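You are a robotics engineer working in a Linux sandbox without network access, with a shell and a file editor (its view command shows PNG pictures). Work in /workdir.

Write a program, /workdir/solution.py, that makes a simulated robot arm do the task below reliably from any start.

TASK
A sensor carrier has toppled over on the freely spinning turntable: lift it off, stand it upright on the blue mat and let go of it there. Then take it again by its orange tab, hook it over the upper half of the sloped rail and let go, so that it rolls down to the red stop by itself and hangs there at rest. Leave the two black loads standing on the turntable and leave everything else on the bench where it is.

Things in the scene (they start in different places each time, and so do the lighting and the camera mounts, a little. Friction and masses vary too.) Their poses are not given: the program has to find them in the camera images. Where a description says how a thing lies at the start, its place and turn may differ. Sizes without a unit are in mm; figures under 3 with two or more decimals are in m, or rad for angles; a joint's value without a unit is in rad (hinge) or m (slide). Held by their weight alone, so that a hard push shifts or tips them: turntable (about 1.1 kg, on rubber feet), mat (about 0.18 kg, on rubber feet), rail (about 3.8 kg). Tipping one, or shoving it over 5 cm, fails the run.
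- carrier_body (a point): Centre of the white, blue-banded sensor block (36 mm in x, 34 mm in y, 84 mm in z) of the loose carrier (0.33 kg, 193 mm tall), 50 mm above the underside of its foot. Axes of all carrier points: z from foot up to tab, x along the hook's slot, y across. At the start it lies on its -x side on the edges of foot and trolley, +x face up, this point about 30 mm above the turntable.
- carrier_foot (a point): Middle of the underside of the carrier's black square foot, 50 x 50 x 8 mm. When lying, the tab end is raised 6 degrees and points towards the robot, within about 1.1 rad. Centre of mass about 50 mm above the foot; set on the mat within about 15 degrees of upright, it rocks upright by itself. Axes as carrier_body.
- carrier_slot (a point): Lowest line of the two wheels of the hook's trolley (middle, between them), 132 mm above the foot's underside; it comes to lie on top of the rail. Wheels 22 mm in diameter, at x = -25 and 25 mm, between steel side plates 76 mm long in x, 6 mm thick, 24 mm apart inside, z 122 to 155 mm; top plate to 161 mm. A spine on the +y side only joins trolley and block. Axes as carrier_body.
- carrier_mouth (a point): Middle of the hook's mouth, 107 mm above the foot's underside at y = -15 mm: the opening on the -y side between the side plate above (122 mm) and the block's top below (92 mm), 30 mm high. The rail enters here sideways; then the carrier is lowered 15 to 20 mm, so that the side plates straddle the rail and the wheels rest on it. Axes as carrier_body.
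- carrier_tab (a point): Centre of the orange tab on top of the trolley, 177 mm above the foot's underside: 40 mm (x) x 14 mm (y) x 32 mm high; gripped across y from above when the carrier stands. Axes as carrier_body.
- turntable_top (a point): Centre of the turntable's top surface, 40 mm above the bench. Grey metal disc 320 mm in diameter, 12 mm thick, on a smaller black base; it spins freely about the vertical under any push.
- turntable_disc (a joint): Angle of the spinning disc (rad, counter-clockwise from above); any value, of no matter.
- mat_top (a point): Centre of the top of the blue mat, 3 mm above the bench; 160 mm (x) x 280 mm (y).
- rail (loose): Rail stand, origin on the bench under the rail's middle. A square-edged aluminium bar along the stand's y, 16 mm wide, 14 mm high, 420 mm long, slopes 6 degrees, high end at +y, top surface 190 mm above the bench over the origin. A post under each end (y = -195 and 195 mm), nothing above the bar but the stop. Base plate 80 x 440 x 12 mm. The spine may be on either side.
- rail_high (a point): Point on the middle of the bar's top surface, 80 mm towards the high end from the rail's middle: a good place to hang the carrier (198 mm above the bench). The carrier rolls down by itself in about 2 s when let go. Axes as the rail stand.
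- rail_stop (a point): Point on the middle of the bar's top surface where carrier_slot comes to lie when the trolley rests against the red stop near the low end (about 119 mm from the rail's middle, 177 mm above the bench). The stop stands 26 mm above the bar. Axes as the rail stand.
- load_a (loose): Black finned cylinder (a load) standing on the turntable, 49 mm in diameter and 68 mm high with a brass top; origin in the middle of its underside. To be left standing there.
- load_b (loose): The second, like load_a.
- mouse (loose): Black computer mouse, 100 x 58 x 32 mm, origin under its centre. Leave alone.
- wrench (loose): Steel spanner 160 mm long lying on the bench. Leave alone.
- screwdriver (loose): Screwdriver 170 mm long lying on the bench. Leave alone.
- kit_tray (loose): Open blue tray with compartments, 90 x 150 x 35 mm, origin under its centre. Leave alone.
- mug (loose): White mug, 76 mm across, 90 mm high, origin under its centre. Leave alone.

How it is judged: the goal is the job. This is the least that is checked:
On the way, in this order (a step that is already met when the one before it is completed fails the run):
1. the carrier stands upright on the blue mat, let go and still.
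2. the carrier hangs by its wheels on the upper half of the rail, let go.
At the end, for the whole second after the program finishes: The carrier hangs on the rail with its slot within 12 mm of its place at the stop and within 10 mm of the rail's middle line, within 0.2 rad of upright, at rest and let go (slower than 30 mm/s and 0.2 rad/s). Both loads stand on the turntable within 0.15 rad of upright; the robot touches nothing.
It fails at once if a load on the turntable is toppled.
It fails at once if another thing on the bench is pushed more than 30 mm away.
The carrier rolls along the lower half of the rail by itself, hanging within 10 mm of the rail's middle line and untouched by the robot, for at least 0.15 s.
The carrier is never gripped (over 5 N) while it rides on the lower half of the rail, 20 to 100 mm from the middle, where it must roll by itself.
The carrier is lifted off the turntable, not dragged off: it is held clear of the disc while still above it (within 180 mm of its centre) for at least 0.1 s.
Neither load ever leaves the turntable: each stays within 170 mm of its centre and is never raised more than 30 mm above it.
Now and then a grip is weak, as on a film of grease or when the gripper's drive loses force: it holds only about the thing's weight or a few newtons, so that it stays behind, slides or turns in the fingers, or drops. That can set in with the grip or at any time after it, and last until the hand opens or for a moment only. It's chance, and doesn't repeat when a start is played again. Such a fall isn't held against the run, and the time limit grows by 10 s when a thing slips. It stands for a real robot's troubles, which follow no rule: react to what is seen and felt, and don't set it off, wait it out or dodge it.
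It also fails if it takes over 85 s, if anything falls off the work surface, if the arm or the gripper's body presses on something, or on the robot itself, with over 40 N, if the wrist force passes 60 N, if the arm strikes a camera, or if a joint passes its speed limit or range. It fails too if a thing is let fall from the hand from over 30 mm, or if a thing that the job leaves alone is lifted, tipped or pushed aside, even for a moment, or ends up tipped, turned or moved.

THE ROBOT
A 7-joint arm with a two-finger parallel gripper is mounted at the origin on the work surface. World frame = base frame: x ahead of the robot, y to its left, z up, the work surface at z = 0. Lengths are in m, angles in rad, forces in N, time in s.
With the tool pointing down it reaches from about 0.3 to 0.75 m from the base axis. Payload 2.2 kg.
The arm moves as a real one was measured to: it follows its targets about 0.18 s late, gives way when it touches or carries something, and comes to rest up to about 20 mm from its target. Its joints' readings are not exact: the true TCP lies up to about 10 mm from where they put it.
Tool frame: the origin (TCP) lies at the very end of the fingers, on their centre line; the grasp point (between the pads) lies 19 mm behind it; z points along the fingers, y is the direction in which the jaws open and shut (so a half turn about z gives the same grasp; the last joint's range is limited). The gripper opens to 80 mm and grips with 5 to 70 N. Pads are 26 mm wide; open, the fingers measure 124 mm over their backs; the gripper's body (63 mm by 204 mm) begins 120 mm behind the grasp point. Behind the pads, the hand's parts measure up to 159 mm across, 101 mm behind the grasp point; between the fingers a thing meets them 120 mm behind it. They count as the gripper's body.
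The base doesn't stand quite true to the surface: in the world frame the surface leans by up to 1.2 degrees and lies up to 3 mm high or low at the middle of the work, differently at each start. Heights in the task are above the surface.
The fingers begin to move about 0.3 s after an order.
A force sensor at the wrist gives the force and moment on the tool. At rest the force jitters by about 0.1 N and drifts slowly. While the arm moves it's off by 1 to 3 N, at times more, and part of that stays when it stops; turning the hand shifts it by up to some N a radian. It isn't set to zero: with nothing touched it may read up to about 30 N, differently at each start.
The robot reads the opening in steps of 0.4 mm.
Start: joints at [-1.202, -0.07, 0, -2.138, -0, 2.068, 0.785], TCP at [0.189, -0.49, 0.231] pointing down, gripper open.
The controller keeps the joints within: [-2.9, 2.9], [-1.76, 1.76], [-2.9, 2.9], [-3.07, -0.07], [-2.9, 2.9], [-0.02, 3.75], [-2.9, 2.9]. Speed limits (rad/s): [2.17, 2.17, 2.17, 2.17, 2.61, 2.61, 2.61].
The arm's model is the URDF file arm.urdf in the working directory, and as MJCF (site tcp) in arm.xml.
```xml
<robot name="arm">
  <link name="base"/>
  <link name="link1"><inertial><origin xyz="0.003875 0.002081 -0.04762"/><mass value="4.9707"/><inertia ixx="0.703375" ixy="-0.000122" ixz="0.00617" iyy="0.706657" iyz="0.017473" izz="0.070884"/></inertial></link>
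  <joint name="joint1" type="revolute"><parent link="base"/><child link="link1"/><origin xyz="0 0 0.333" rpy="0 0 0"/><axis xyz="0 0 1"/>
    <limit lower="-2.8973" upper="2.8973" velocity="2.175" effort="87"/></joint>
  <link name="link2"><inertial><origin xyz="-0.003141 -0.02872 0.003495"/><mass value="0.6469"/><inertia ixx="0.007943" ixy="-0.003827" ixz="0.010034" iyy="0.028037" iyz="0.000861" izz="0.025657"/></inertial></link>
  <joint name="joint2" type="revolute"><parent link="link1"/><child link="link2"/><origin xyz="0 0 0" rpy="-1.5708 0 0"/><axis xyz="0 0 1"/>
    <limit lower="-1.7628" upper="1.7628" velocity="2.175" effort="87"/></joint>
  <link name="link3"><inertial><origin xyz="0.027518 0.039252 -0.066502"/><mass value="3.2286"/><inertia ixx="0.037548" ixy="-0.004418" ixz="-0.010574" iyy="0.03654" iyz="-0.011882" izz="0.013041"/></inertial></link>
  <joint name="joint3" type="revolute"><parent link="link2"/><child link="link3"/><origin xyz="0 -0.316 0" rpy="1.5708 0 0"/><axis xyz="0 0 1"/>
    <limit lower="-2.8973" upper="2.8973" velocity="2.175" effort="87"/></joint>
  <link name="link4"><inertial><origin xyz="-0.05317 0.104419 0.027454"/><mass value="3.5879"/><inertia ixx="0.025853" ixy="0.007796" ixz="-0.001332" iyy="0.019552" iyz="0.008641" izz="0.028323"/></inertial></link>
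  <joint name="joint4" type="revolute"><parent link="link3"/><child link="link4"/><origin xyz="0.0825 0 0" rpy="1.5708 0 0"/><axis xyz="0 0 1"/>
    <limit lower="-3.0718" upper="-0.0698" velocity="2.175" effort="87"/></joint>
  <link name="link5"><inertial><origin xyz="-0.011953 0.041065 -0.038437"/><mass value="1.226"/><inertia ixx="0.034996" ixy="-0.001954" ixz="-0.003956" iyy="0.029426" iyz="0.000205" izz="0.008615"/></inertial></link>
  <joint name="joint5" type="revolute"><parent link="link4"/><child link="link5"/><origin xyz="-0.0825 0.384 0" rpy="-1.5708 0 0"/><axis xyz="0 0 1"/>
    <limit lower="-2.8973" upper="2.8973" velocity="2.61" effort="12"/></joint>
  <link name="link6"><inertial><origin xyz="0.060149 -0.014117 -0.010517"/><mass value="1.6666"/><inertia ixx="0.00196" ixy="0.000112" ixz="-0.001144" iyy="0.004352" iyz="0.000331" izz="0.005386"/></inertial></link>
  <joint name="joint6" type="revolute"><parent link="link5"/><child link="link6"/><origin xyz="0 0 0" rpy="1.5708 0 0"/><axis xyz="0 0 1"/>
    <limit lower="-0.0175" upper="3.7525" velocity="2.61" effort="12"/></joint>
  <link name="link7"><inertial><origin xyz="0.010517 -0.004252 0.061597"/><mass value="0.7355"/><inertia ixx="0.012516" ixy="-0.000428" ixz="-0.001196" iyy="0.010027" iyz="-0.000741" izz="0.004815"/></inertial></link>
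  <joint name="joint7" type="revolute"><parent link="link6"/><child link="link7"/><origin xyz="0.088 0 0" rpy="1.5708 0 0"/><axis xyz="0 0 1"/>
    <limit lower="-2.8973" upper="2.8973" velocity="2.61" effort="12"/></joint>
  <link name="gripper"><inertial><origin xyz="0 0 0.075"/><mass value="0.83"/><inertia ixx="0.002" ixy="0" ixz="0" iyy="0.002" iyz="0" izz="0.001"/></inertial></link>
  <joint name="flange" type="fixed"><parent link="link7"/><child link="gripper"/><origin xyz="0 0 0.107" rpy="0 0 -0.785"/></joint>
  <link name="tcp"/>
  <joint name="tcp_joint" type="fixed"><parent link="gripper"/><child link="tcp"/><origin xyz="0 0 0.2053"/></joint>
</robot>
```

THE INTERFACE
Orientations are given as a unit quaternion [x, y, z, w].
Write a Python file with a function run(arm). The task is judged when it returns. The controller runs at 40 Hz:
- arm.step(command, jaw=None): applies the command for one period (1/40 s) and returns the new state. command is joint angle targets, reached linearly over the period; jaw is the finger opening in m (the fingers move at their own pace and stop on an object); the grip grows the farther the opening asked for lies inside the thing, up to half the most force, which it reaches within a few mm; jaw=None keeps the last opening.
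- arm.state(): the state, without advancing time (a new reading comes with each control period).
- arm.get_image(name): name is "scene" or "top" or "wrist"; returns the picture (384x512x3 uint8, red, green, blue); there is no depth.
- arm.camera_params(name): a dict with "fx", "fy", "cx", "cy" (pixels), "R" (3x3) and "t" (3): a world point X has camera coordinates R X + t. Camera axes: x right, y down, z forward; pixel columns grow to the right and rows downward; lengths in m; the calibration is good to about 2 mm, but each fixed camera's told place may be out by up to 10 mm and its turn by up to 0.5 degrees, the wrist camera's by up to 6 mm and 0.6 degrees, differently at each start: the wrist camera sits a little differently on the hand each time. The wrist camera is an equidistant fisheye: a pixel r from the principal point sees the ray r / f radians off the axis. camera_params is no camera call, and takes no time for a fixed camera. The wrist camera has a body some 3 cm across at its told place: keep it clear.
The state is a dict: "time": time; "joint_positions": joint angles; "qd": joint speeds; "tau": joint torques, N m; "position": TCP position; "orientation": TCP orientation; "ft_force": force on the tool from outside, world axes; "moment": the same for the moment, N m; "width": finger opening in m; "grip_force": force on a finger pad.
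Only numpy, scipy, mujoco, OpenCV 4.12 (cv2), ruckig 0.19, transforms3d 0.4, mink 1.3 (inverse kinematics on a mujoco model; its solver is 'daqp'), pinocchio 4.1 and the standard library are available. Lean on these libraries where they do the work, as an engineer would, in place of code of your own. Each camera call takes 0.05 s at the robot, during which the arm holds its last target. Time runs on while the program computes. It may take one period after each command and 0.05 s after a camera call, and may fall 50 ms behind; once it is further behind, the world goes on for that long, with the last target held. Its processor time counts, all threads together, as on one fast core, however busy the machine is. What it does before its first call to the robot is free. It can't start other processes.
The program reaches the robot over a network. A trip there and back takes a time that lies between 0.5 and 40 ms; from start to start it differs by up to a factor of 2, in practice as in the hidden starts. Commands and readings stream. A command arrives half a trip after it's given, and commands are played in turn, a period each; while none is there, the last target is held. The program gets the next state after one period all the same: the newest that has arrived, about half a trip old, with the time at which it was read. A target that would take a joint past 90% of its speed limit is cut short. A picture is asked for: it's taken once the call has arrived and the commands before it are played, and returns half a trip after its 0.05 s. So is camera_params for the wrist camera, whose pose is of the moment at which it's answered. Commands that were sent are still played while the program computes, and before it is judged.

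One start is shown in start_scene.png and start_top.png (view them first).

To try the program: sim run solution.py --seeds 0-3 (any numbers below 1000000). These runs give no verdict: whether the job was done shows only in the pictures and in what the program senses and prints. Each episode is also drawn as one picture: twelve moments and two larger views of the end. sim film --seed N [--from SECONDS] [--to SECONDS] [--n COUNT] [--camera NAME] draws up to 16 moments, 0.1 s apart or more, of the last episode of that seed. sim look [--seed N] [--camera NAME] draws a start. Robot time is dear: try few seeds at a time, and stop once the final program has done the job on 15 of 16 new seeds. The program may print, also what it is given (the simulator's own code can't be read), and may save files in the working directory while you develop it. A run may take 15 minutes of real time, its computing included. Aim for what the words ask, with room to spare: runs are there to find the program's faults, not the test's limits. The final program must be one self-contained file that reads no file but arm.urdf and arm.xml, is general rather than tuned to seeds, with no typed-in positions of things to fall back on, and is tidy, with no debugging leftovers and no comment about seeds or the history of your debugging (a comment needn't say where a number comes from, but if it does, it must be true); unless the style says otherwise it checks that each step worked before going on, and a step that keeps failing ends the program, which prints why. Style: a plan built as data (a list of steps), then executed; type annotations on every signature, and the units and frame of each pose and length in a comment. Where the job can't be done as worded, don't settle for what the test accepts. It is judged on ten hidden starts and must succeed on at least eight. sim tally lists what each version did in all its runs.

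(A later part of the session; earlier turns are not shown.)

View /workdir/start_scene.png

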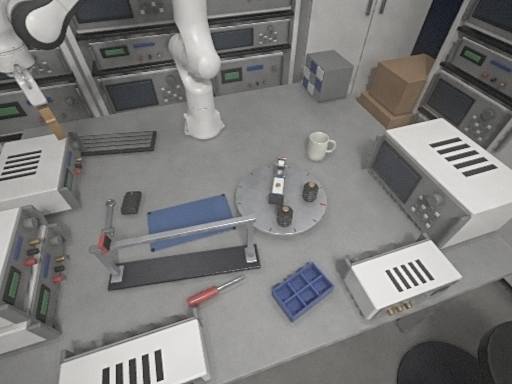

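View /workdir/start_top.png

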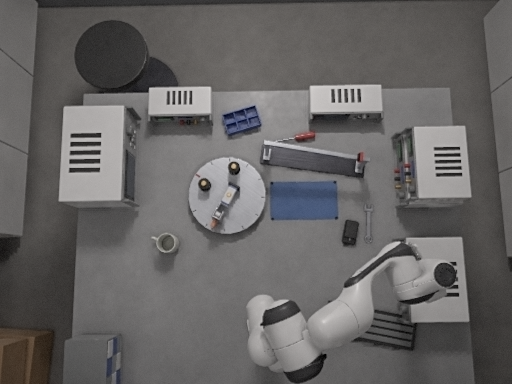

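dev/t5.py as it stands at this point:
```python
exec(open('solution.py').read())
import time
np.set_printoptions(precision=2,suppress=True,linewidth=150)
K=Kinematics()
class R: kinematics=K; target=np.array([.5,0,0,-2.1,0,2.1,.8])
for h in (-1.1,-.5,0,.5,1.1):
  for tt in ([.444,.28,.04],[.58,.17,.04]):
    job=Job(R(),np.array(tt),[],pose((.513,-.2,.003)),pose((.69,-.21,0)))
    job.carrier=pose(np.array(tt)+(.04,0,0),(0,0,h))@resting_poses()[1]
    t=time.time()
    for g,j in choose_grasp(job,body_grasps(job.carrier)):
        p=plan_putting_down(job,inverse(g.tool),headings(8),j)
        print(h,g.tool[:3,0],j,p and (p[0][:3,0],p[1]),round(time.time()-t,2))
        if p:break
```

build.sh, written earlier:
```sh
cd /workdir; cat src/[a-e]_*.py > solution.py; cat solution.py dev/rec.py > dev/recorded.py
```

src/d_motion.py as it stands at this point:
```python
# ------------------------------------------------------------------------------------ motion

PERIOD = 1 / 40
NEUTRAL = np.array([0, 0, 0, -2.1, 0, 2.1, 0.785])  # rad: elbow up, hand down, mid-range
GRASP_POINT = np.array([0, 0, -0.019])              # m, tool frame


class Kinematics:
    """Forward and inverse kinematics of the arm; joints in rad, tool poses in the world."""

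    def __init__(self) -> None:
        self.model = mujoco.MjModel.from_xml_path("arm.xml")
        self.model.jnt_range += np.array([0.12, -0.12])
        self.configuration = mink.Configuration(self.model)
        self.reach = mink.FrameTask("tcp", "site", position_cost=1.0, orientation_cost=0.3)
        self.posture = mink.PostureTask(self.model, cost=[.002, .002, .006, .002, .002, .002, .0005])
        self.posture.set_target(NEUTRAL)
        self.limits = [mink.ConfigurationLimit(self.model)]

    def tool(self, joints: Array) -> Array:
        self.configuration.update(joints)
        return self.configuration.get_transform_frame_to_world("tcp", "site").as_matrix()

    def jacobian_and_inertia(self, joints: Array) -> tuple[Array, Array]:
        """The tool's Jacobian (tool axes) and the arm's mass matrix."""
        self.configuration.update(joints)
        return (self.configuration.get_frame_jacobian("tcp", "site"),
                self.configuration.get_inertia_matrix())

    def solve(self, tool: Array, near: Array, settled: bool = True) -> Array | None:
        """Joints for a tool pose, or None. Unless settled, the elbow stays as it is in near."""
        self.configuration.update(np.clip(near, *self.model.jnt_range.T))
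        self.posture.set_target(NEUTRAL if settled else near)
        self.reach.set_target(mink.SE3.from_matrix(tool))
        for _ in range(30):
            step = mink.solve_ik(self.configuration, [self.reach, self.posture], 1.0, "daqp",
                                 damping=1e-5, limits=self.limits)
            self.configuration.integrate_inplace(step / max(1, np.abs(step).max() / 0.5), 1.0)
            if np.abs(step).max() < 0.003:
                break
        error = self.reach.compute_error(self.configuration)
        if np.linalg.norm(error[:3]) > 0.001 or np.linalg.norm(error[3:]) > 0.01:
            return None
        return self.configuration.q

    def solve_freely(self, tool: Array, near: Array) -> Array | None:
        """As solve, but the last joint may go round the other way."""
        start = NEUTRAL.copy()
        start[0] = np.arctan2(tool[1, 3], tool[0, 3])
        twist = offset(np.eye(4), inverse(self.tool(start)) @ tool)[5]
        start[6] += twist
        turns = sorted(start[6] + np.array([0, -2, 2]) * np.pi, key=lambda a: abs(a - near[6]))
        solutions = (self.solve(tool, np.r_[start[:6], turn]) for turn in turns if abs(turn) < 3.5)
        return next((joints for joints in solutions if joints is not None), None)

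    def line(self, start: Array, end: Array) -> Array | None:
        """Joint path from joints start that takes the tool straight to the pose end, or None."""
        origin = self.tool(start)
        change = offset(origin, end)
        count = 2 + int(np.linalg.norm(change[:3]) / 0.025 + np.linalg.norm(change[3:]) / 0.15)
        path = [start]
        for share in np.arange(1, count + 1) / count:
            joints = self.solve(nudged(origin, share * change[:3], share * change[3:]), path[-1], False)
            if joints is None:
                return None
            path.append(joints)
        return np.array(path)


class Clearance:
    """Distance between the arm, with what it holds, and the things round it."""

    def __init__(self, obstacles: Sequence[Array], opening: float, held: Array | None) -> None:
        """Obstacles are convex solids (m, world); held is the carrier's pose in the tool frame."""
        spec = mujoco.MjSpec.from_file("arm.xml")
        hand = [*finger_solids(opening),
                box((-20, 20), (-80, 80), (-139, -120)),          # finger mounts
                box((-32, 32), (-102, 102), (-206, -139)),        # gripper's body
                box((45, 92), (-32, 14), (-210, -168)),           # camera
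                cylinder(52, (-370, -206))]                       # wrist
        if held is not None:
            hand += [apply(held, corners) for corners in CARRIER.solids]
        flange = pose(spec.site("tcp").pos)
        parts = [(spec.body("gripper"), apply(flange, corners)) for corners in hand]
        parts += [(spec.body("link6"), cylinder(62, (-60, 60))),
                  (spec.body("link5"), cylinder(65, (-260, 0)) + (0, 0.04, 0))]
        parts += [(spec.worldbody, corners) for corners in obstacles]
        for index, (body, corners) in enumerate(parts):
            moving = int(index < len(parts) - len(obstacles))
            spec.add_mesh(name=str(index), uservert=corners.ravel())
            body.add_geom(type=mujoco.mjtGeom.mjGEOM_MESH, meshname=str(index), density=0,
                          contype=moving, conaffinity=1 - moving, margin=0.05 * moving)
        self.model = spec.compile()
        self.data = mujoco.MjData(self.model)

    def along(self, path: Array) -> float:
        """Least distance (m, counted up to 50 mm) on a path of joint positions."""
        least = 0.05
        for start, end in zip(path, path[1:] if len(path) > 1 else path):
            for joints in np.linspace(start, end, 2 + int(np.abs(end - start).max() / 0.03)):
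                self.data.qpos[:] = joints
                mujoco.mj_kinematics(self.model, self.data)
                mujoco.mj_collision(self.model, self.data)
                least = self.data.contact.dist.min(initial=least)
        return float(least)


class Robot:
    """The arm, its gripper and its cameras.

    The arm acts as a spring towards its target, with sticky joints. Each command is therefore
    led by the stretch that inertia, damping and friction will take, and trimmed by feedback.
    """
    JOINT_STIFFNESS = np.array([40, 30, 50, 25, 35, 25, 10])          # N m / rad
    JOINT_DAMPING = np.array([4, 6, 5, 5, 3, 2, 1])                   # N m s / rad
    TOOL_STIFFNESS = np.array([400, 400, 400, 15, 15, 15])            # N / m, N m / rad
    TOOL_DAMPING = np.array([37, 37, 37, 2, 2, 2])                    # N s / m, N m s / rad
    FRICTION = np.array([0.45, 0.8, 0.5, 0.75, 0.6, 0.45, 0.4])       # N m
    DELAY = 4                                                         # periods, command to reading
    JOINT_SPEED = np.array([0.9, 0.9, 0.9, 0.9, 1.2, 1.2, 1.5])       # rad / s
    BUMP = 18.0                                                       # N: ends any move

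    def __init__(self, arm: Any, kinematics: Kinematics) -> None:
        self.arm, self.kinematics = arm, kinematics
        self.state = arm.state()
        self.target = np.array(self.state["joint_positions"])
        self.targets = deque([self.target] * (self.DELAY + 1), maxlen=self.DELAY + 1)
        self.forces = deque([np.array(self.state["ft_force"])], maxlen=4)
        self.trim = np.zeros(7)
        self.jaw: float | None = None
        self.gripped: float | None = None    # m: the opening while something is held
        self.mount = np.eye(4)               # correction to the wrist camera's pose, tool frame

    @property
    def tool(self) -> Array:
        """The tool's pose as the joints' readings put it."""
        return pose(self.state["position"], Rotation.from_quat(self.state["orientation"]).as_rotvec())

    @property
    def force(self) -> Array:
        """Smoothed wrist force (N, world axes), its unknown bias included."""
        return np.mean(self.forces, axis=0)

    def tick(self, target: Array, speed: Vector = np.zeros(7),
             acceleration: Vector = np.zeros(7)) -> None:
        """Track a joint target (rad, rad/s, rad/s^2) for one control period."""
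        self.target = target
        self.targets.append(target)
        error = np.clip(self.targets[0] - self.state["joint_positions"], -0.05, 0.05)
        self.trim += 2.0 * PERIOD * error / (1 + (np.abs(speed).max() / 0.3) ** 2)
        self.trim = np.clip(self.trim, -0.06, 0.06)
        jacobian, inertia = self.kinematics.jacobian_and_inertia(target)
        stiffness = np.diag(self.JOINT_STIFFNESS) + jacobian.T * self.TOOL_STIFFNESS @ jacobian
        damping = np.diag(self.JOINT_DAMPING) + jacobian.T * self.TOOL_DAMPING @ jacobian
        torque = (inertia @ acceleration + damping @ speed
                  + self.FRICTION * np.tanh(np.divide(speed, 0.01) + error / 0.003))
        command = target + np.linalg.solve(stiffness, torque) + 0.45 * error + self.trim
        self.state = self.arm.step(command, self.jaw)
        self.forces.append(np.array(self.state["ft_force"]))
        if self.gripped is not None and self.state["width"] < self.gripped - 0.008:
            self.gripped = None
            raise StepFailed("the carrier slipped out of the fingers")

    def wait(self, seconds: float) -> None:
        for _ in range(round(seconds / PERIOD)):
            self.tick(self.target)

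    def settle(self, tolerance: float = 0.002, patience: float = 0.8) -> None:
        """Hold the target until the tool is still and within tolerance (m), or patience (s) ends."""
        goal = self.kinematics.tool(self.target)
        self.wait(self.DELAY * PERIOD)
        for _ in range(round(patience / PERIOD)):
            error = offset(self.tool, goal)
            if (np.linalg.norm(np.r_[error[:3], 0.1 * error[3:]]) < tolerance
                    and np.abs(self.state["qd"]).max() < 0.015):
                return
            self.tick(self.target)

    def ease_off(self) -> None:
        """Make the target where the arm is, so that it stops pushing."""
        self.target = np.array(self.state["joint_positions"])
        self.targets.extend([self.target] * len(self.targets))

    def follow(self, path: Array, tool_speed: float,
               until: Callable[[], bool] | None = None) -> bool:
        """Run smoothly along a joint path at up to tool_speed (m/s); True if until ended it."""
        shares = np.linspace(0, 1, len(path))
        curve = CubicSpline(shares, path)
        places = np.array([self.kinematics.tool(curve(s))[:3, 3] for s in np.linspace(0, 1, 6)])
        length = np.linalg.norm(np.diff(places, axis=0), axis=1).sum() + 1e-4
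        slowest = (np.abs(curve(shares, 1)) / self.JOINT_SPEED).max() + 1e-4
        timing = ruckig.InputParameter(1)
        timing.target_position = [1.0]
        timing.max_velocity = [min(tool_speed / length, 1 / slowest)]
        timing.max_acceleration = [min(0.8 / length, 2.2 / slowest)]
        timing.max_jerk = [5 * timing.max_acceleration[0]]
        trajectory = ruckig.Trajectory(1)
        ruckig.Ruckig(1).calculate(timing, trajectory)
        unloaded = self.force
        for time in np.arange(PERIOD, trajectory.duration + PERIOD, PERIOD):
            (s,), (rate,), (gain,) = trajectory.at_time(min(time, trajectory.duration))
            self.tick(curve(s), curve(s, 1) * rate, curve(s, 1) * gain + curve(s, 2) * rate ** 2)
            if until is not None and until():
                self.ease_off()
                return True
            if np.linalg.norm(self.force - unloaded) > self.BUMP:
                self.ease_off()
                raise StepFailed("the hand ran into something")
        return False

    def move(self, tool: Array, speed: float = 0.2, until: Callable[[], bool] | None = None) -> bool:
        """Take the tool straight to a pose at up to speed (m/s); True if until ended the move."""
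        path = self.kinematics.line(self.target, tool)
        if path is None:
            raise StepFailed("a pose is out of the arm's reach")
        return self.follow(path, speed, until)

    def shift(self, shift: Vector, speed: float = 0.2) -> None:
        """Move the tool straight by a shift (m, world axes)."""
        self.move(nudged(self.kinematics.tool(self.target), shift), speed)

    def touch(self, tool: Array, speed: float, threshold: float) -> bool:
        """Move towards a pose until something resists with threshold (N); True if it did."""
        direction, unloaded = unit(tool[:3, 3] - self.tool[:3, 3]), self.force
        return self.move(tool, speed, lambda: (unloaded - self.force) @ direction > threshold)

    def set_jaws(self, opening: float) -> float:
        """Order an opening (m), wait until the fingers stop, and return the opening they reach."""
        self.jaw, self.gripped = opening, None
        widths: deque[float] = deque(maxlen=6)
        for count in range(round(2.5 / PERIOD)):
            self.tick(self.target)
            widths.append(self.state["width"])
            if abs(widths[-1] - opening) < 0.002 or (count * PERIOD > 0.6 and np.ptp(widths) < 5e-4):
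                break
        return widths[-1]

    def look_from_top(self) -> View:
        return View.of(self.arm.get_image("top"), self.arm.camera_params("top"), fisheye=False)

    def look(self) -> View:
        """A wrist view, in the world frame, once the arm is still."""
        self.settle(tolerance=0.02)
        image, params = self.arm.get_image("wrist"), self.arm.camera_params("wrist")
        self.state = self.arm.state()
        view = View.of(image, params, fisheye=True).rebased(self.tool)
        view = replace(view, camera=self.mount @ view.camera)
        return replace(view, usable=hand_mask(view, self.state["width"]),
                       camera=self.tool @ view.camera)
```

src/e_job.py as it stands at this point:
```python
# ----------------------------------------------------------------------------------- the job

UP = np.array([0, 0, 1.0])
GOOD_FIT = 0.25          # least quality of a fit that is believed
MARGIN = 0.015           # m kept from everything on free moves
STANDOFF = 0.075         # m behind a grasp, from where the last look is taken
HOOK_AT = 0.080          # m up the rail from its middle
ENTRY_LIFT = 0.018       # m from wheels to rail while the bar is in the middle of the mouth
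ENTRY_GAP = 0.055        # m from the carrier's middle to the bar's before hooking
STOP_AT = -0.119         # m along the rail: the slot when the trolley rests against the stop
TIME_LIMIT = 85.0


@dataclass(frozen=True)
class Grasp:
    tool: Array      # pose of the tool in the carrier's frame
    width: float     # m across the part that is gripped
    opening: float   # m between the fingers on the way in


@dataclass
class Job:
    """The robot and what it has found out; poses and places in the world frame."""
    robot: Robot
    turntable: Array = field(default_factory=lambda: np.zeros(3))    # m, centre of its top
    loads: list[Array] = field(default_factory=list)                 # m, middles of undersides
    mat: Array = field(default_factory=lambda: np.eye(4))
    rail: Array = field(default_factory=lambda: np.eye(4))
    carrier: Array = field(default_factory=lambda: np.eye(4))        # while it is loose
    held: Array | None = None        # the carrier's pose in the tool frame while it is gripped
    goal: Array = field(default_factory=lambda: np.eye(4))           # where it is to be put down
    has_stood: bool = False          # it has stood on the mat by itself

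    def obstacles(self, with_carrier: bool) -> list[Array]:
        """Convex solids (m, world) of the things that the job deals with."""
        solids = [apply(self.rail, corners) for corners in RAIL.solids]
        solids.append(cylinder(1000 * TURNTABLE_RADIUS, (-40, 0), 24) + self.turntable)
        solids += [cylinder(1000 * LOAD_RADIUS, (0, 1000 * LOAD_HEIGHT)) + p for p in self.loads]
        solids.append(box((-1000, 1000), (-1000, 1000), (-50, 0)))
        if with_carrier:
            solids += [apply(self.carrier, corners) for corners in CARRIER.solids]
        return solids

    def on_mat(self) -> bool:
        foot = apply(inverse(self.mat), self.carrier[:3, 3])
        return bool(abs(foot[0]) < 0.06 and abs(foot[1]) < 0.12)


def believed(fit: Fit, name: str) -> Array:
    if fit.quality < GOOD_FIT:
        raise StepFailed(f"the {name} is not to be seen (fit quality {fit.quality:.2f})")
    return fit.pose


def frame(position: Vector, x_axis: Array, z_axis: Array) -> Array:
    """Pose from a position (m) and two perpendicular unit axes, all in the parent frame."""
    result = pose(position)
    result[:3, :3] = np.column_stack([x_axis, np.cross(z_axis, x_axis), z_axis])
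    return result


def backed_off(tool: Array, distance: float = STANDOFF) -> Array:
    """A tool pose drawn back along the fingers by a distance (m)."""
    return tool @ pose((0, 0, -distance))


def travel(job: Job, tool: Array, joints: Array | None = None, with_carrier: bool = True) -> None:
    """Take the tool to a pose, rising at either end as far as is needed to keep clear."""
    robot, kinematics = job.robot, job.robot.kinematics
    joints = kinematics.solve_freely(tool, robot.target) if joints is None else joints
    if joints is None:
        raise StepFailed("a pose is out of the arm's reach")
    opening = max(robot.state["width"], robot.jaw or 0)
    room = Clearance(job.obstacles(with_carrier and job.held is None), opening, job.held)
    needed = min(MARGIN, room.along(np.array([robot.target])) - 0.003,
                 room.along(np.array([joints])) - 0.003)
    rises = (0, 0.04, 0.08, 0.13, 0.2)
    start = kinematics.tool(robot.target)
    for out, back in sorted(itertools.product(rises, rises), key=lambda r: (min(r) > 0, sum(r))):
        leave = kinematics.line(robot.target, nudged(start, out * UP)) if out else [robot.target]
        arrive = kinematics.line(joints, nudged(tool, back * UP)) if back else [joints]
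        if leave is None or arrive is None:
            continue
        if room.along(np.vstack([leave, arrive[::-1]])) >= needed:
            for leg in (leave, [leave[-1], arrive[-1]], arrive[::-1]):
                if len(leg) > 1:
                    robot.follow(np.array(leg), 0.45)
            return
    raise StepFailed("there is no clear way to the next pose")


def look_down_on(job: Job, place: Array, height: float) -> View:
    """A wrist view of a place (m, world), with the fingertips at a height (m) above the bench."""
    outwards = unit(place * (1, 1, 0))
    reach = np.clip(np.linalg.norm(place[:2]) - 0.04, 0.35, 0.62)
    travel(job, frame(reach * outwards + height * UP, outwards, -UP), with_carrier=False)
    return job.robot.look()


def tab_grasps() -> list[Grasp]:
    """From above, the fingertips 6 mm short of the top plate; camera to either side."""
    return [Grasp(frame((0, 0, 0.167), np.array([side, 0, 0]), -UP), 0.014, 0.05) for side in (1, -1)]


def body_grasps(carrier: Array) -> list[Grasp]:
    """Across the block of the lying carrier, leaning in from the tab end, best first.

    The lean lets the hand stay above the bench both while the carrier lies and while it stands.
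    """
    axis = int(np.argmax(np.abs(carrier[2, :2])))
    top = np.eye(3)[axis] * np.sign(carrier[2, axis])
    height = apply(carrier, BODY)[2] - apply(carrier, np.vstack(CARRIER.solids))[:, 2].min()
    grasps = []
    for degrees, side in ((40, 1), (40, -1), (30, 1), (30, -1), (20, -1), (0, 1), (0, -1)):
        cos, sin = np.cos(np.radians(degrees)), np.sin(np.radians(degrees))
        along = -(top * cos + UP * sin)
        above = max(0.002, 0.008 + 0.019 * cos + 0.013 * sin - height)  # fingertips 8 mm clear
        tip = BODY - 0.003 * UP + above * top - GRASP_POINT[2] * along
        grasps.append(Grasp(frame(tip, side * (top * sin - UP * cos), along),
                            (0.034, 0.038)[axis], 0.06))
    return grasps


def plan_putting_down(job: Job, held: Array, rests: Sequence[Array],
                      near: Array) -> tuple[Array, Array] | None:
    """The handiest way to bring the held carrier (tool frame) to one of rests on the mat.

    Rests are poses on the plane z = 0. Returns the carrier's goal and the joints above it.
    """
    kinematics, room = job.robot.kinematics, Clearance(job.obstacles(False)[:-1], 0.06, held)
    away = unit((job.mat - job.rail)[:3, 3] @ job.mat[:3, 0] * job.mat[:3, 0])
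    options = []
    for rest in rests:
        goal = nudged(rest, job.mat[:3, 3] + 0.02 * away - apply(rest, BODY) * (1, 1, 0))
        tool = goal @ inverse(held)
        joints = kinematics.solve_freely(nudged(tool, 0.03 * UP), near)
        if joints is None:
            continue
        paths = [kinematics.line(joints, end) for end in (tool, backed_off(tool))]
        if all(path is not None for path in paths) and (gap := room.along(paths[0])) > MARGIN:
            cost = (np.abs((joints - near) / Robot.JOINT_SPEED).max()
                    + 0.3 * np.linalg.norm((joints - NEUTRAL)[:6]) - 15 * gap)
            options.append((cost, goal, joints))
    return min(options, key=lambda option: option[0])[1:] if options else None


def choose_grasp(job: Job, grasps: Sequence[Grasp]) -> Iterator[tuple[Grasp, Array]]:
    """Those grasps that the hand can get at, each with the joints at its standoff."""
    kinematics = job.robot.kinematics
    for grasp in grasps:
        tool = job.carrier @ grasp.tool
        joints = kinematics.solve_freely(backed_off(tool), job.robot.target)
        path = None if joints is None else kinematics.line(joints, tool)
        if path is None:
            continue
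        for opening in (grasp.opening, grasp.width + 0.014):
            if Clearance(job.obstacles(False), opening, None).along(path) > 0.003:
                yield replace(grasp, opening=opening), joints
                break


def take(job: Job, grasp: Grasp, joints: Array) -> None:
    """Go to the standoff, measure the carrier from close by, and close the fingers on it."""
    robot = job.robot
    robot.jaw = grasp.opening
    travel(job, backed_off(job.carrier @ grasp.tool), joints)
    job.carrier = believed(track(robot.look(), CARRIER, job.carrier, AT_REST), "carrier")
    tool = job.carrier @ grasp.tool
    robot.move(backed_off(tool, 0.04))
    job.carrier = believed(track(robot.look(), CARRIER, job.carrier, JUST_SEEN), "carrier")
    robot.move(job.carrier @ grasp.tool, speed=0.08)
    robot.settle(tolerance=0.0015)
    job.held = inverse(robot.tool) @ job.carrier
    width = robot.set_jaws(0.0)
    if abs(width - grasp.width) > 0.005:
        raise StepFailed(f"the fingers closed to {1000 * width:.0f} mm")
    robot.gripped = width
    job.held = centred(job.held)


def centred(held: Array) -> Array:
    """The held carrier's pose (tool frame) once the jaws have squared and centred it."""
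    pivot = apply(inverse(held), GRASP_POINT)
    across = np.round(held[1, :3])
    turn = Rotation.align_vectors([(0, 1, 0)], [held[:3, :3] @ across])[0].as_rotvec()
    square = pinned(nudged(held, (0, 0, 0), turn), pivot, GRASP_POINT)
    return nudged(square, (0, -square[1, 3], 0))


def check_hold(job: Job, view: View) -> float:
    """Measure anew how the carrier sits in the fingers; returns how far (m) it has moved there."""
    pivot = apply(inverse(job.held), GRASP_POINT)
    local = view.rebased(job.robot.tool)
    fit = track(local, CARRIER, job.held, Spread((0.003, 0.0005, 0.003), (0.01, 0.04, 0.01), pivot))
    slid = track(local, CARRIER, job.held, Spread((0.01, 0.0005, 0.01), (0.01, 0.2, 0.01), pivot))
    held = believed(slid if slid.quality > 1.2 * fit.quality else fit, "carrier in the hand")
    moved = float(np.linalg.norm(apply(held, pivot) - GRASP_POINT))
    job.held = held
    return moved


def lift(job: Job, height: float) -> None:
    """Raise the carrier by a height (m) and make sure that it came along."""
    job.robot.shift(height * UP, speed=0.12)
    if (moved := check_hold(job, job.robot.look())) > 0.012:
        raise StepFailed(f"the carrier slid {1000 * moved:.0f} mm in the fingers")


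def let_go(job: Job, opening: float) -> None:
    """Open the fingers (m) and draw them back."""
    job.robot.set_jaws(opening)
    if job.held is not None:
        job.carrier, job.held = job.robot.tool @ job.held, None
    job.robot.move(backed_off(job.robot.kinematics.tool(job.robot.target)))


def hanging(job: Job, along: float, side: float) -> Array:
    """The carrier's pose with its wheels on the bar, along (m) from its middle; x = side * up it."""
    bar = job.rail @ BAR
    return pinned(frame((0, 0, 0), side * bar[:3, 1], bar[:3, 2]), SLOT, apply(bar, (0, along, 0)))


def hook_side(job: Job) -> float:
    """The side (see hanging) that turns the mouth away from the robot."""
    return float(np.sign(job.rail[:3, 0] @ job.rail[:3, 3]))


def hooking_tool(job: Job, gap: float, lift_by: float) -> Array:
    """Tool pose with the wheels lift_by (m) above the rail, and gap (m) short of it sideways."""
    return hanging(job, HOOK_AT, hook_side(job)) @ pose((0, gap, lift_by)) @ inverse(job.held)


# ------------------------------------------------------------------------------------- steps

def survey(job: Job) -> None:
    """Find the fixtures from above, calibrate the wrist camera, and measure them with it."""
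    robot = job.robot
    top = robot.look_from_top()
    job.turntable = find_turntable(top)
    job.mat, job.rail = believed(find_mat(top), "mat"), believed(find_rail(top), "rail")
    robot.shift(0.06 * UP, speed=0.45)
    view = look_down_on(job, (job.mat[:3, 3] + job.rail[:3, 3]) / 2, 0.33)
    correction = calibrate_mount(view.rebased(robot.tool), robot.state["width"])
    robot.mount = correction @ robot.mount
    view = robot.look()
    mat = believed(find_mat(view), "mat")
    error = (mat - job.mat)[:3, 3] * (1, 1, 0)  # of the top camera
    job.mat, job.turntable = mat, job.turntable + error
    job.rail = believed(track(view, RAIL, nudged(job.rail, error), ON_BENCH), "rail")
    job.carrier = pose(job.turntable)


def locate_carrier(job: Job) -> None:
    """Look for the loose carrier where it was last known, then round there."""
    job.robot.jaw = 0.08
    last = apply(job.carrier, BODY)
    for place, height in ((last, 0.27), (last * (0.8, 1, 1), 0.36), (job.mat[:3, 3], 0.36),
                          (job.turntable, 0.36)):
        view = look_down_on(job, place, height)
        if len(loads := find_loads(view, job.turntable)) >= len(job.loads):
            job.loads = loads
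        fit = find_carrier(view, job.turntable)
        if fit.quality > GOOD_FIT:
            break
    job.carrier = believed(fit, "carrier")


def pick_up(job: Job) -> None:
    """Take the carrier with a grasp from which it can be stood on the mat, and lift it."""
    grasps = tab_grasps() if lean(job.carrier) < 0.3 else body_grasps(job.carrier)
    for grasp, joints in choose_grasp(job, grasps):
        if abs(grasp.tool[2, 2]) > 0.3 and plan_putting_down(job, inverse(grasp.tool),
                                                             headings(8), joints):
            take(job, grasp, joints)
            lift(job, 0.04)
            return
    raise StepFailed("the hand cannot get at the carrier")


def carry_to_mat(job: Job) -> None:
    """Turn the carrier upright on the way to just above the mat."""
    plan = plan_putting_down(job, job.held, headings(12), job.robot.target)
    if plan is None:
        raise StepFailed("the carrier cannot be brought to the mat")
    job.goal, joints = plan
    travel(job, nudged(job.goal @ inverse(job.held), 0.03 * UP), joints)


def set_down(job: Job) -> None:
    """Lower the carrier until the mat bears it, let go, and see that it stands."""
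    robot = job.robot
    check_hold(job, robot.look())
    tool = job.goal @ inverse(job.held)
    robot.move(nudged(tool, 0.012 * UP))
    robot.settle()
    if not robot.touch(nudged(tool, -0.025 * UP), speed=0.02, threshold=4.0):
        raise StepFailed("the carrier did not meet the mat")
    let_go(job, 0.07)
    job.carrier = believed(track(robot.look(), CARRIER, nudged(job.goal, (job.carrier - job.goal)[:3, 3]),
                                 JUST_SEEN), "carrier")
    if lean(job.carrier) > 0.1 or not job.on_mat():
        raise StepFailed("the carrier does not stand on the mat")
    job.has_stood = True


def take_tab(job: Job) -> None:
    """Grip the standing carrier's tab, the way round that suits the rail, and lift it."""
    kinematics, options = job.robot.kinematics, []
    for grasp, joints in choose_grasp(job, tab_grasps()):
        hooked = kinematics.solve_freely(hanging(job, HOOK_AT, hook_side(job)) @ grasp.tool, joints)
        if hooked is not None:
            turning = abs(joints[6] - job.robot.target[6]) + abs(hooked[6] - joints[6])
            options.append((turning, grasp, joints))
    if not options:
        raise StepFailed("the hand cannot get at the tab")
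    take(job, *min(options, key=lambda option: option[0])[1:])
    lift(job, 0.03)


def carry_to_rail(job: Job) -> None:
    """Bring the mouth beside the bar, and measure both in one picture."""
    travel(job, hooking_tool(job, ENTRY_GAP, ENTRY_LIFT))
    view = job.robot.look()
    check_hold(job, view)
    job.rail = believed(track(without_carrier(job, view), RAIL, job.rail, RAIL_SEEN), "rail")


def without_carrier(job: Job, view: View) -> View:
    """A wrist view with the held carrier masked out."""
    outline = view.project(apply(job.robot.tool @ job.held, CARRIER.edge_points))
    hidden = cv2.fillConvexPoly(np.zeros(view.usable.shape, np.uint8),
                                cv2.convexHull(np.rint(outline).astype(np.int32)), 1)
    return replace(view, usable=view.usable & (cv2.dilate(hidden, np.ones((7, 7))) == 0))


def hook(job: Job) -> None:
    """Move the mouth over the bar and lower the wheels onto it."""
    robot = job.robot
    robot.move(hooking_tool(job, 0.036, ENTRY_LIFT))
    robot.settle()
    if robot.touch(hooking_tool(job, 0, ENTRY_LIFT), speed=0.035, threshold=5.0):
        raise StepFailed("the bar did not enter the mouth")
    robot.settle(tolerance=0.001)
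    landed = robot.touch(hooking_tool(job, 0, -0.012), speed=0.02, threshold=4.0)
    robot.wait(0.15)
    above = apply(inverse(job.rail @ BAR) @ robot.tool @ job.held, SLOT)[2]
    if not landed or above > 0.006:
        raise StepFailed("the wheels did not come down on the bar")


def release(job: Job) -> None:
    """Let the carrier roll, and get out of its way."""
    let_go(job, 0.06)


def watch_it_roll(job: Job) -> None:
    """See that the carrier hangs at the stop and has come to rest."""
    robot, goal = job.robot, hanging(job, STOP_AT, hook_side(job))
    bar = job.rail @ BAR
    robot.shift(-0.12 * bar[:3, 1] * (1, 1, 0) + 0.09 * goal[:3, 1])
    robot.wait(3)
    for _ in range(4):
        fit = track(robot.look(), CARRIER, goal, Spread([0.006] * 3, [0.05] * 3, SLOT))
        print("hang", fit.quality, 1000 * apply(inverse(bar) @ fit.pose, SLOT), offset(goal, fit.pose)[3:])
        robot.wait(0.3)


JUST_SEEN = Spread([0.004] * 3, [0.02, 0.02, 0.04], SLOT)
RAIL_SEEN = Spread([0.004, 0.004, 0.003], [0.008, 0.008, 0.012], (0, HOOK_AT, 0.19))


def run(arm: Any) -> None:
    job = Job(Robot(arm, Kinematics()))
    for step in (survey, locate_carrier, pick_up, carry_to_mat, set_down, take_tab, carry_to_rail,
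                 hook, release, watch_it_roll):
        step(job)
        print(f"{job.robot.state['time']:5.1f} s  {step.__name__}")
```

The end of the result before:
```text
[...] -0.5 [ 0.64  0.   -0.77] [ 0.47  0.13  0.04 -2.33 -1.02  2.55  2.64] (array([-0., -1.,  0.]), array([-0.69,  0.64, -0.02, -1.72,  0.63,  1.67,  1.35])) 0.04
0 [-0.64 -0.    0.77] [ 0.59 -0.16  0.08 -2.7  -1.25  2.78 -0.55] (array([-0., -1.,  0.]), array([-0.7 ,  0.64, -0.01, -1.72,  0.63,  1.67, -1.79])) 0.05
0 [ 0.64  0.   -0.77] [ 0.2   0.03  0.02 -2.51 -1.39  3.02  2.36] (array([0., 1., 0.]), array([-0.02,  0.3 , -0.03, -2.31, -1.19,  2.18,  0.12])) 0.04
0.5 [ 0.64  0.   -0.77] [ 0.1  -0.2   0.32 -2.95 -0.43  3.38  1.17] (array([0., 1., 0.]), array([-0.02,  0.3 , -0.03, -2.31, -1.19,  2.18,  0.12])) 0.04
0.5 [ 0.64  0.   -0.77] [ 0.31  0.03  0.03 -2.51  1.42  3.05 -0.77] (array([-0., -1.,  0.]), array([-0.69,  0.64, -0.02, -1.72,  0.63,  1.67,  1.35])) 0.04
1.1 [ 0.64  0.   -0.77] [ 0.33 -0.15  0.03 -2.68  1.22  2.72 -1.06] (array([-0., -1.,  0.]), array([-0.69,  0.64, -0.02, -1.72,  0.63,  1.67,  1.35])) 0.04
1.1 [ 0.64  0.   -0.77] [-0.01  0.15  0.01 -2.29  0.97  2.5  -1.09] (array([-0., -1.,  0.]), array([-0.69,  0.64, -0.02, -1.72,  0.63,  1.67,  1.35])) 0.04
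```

```bash
cd /workdir; python - <<'E'
s=open('src/d_motion.py').read()
i=s.index('    def solve_freely');j=s.index('    def line(')
s=s[:i]+'''    def solve_freely(self, tool: Array, near: Array) -> Array | None:
        """As solve, but trying several elbow and wrist postures for the most comfortable one."""
        start = NEUTRAL.copy()
        start[0] = np.arctan2(tool[1, 3], tool[0, 3])
        twist = start[6] + offset(np.eye(4), inverse(self.tool(start)) @ tool)[5]
        starts = [np.r_[start[:6] + swing * np.array([-1, 0, 1, 0, 0, 0]), turn]
                  for turn in twist + np.array([0, -2, 2]) * np.pi if abs(turn) < 3.8
                  for swing in (0, -0.8, 0.8)]
        solutions = [joints for s in starts if (joints := self.solve(tool, s)) is not None]
        return min(solutions, key=lambda joints: self.effort(near, joints), default=None)

    def effort(self, start: Array, end: Array) -> float:
        """How long the way is from one set of joints to another, and how cramped its end."""
        low, high = self.model.jnt_range.T
        cramp = np.sum(np.maximum(0.3 - np.minimum(end - low, high - end), 0))
        return float(0.3 * np.linalg.norm(end - start) + 0.5 * np.linalg.norm((end - NEUTRAL)[1:6])
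                     + 2 * cramp)

'''+s[j:]
open('src/d_motion.py','w').write(s)
s=open('src/e_job.py').read()
s=s.replace('''            cost = (np.abs((joints - near) / Robot.JOINT_SPEED).max()
                    + 0.3 * np.linalg.norm((joints - NEUTRAL)[:6]) - 15 * gap)
''','''            astray = np.linalg.norm((backed_off(tool, 0.3)[:3, 3] - middle)[:2])
            cost = kinematics.effort(near, joints) + 6 * astray - 15 * gap
''')
s=s.replace("    options = []\n    for rest in rests:","    middle = 0.45 * (job.mat[:3, 3] + job.turntable)  # the wrist is to stay over known ground\n    options = []\n    for rest in rests:")
open('src/e_job.py','w').write(s)
E
sh build.sh; python dev/t5.py; sim run dev/recorded.py --seeds 0
```

```text
-1.1 [ 0.64  0.   -0.77] [ 1.73  0.6  -0.93 -1.9  -0.09  2.05  2.78] (array([0., 1., 0.]), array([-0.01,  0.3 , -0.03, -2.31, -1.19,  2.18,  0.12])) 0.06
-1.1 [ 0.64  0.   -0.77] [ 0.99  0.48 -0.41 -1.83 -0.48  2.13  2.78] (array([0., 1., 0.]), array([-0.01,  0.3 , -0.03, -2.31, -1.19,  2.18,  0.12])) 0.06
-0.5 [ 0.64  0.   -0.77] [-0.75 -0.55  1.65 -2.47 -0.07  2.6   2.29] (array([0., 1., 0.]), array([-0.02,  0.3 , -0.03, -2.31, -1.19,  2.18,  0.12])) 0.06
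-0.5 [ 0.64  0.   -0.77] [ 0.47  0.13  0.04 -2.33 -1.02  2.55  2.64] (array([0., 1., 0.]), array([-0.01,  0.3 , -0.03, -2.31, -1.19,  2.18,  0.12])) 0.05
0 [-0.64 -0.    0.77] [ 0.59 -0.16  0.08 -2.7  -1.25  2.78 -0.55] (array([0., 1., 0.]), array([ 1.14,  0.74, -1.18, -2.39, -0.41,  2.63,  2.78])) 0.06
0 [ 0.64  0.   -0.77] [ 0.2   0.03  0.02 -2.51 -1.39  3.02  2.36] (array([0., 1., 0.]), array([-0.01,  0.3 , -0.03, -2.31, -1.19,  2.18,  0.12])) 0.06
0.5 [ 0.64  0.   -0.77] [ 0.72 -0.18 -0.05 -2.95  0.44  3.38  0.49] (array([0., 1., 0.]), array([-0.01,  0.3 , -0.03, -2.31, -1.19,  2.18,  0.12])) 0.06
0.5 [ 0.64  0.   -0.77] [ 0.31  0.03  0.03 -2.51  1.42  3.05 -0.77] (array([0., 1., 0.]), array([-0.01,  0.3 , -0.03, -2.31, -1.19,  2.18,  0.12])) 0.06
1.1 [ 0.64  0.   -0.77] [ 0.33 -0.15  0.03 -2.68  1.22  2.72 -1.06] (array([0., 1., 0.]), array([-0.01,  0.3 , -0.03, -2.31, -1.19,  2.18,  0.12])) 0.06
1.1 [ 0.64  0.   -0.77] [-0.01  0.15  0.01 -2.29  0.97  2.5  -1.09] (array([0., 1., 0.]), array([-0.01,  0.3 , -0.03, -2.31, -1.19,  2.18,  0.12])) 0.06
seed 0: ran (42.03 s, 2.18 s of it while the program computed)
  peaks (forces smoothed over 0.04 s; joint_speed as a share of its limit): {'wrist_N': 5.72, 'joint_speed': 0.58}
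  printed:
          survey M q=0.93 [ 518.2 -199.3    0.7]
          survey R q=0.51 [ 693.6 -198.1    0.6]
          survey M q=0.93 [ 511.5 -217.4    2.2]
          survey R q=0.64 [ 0.3  1.  -3.6 -4.7  8.3  3.3]
      3.4 s  survey
          locate_carrier C q=0.71 [500.9 338.1  70.1]
      5.5 s  locate_carrier
          take C q=0.58 [-6.1  4.1 -1.9  0.7  7.7 13.3]
          take C q=0.61 [ 0.1  0.9  0.2  0.3 -0.6 -4.2]
          check_hold C q=0.56 [-0.1 -0.3  0.2  1.2  3.7 -3.1]
          check_hold C q=0.58 [ 0.2 -0.3 -0.4  1.3  2.7 -3.2]
     11.8 s  pick_up
     15.8 s  carry_to_mat
          check_hold C q=0.48 [ 0.2 -0.1 -0.2  0.5  2.1 -1.1]
          check_hold C q=0.50 [  0.5  -0.2  -1.1   0.5 -16.1  -1.3]
          touch True short by [ 1.2 -1.1 26.6]
          set_down C q=0.43 [-1.1 -0.3 -1.1  2.9 -0.7  5.1]
     19.6 s  set_down
          take C q=0.51 [ -7.   -7.7  -2.2 -11.6  -1.7 -13.4]
          take C q=0.65 [ 0.3  0.9 -1.8 -8.1  1.2  0.2]
          check_hold C q=0.25 [ 1.  -0.1  0.4  2.6 -0.8 -1.5]
          check_hold C q=0.54 [  2.9  -0.1  -1.1   2.9 -63.   -1.1]
     26.3 s  take_tab
          check_hold C q=0.58 [ 0.9 -0.1 -0.1  5.2 39.6  0.5]
          check_hold C q=0.61 [  0.4  -0.1  -0.9   4.9 -27.7   0.1]
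          carry_to_rail R q=0.50 [-1.6 -0.7 -0.  -0.8  2.5  3.7]
     27.9 s  carry_to_rail
          touch False short by [ 0.6 -0.3  0.5]
          touch True short by [ 0.5 -2.1 13.4]
     32.4 s  hook
     34.3 s  release
          watch_it_roll C q=0.12 [ 0.4  0.2  0.2  2.1 -4.9 -2. ]
    hang 0.11969537691568403 [   0.442 -118.799    0.213] [ 0.002 -0.005 -0.002]
          watch_it_roll C q=0.19 [-2.  -0.1 -0.4  2.3 18.2  6.7]
    hang 0.19187664916558053 [  -2.008 -119.175   -0.38 ] [0.002 0.018 0.007]
          watch_it_roll C q=0.13 [ 0.5  0.2  0.2  2.1 -5.2 -1.5]
    hang 0.12726542775343636 [   0.492 -118.817    0.172] [ 0.002 -0.005 -0.002]
          watch_it_roll C q=0.12 [ 0.5  0.2  0.2  2.1 -4.9 -2. ]
    hang 0.11875065482677985 [   0.479 -118.816    0.231] [ 0.002 -0.005 -0.002]
     40.7 s  watch_it_roll
    data/run_221695259.pkl
seed 0 drawn, picture: /workdir/pics/film_2_0.png
1 run
```

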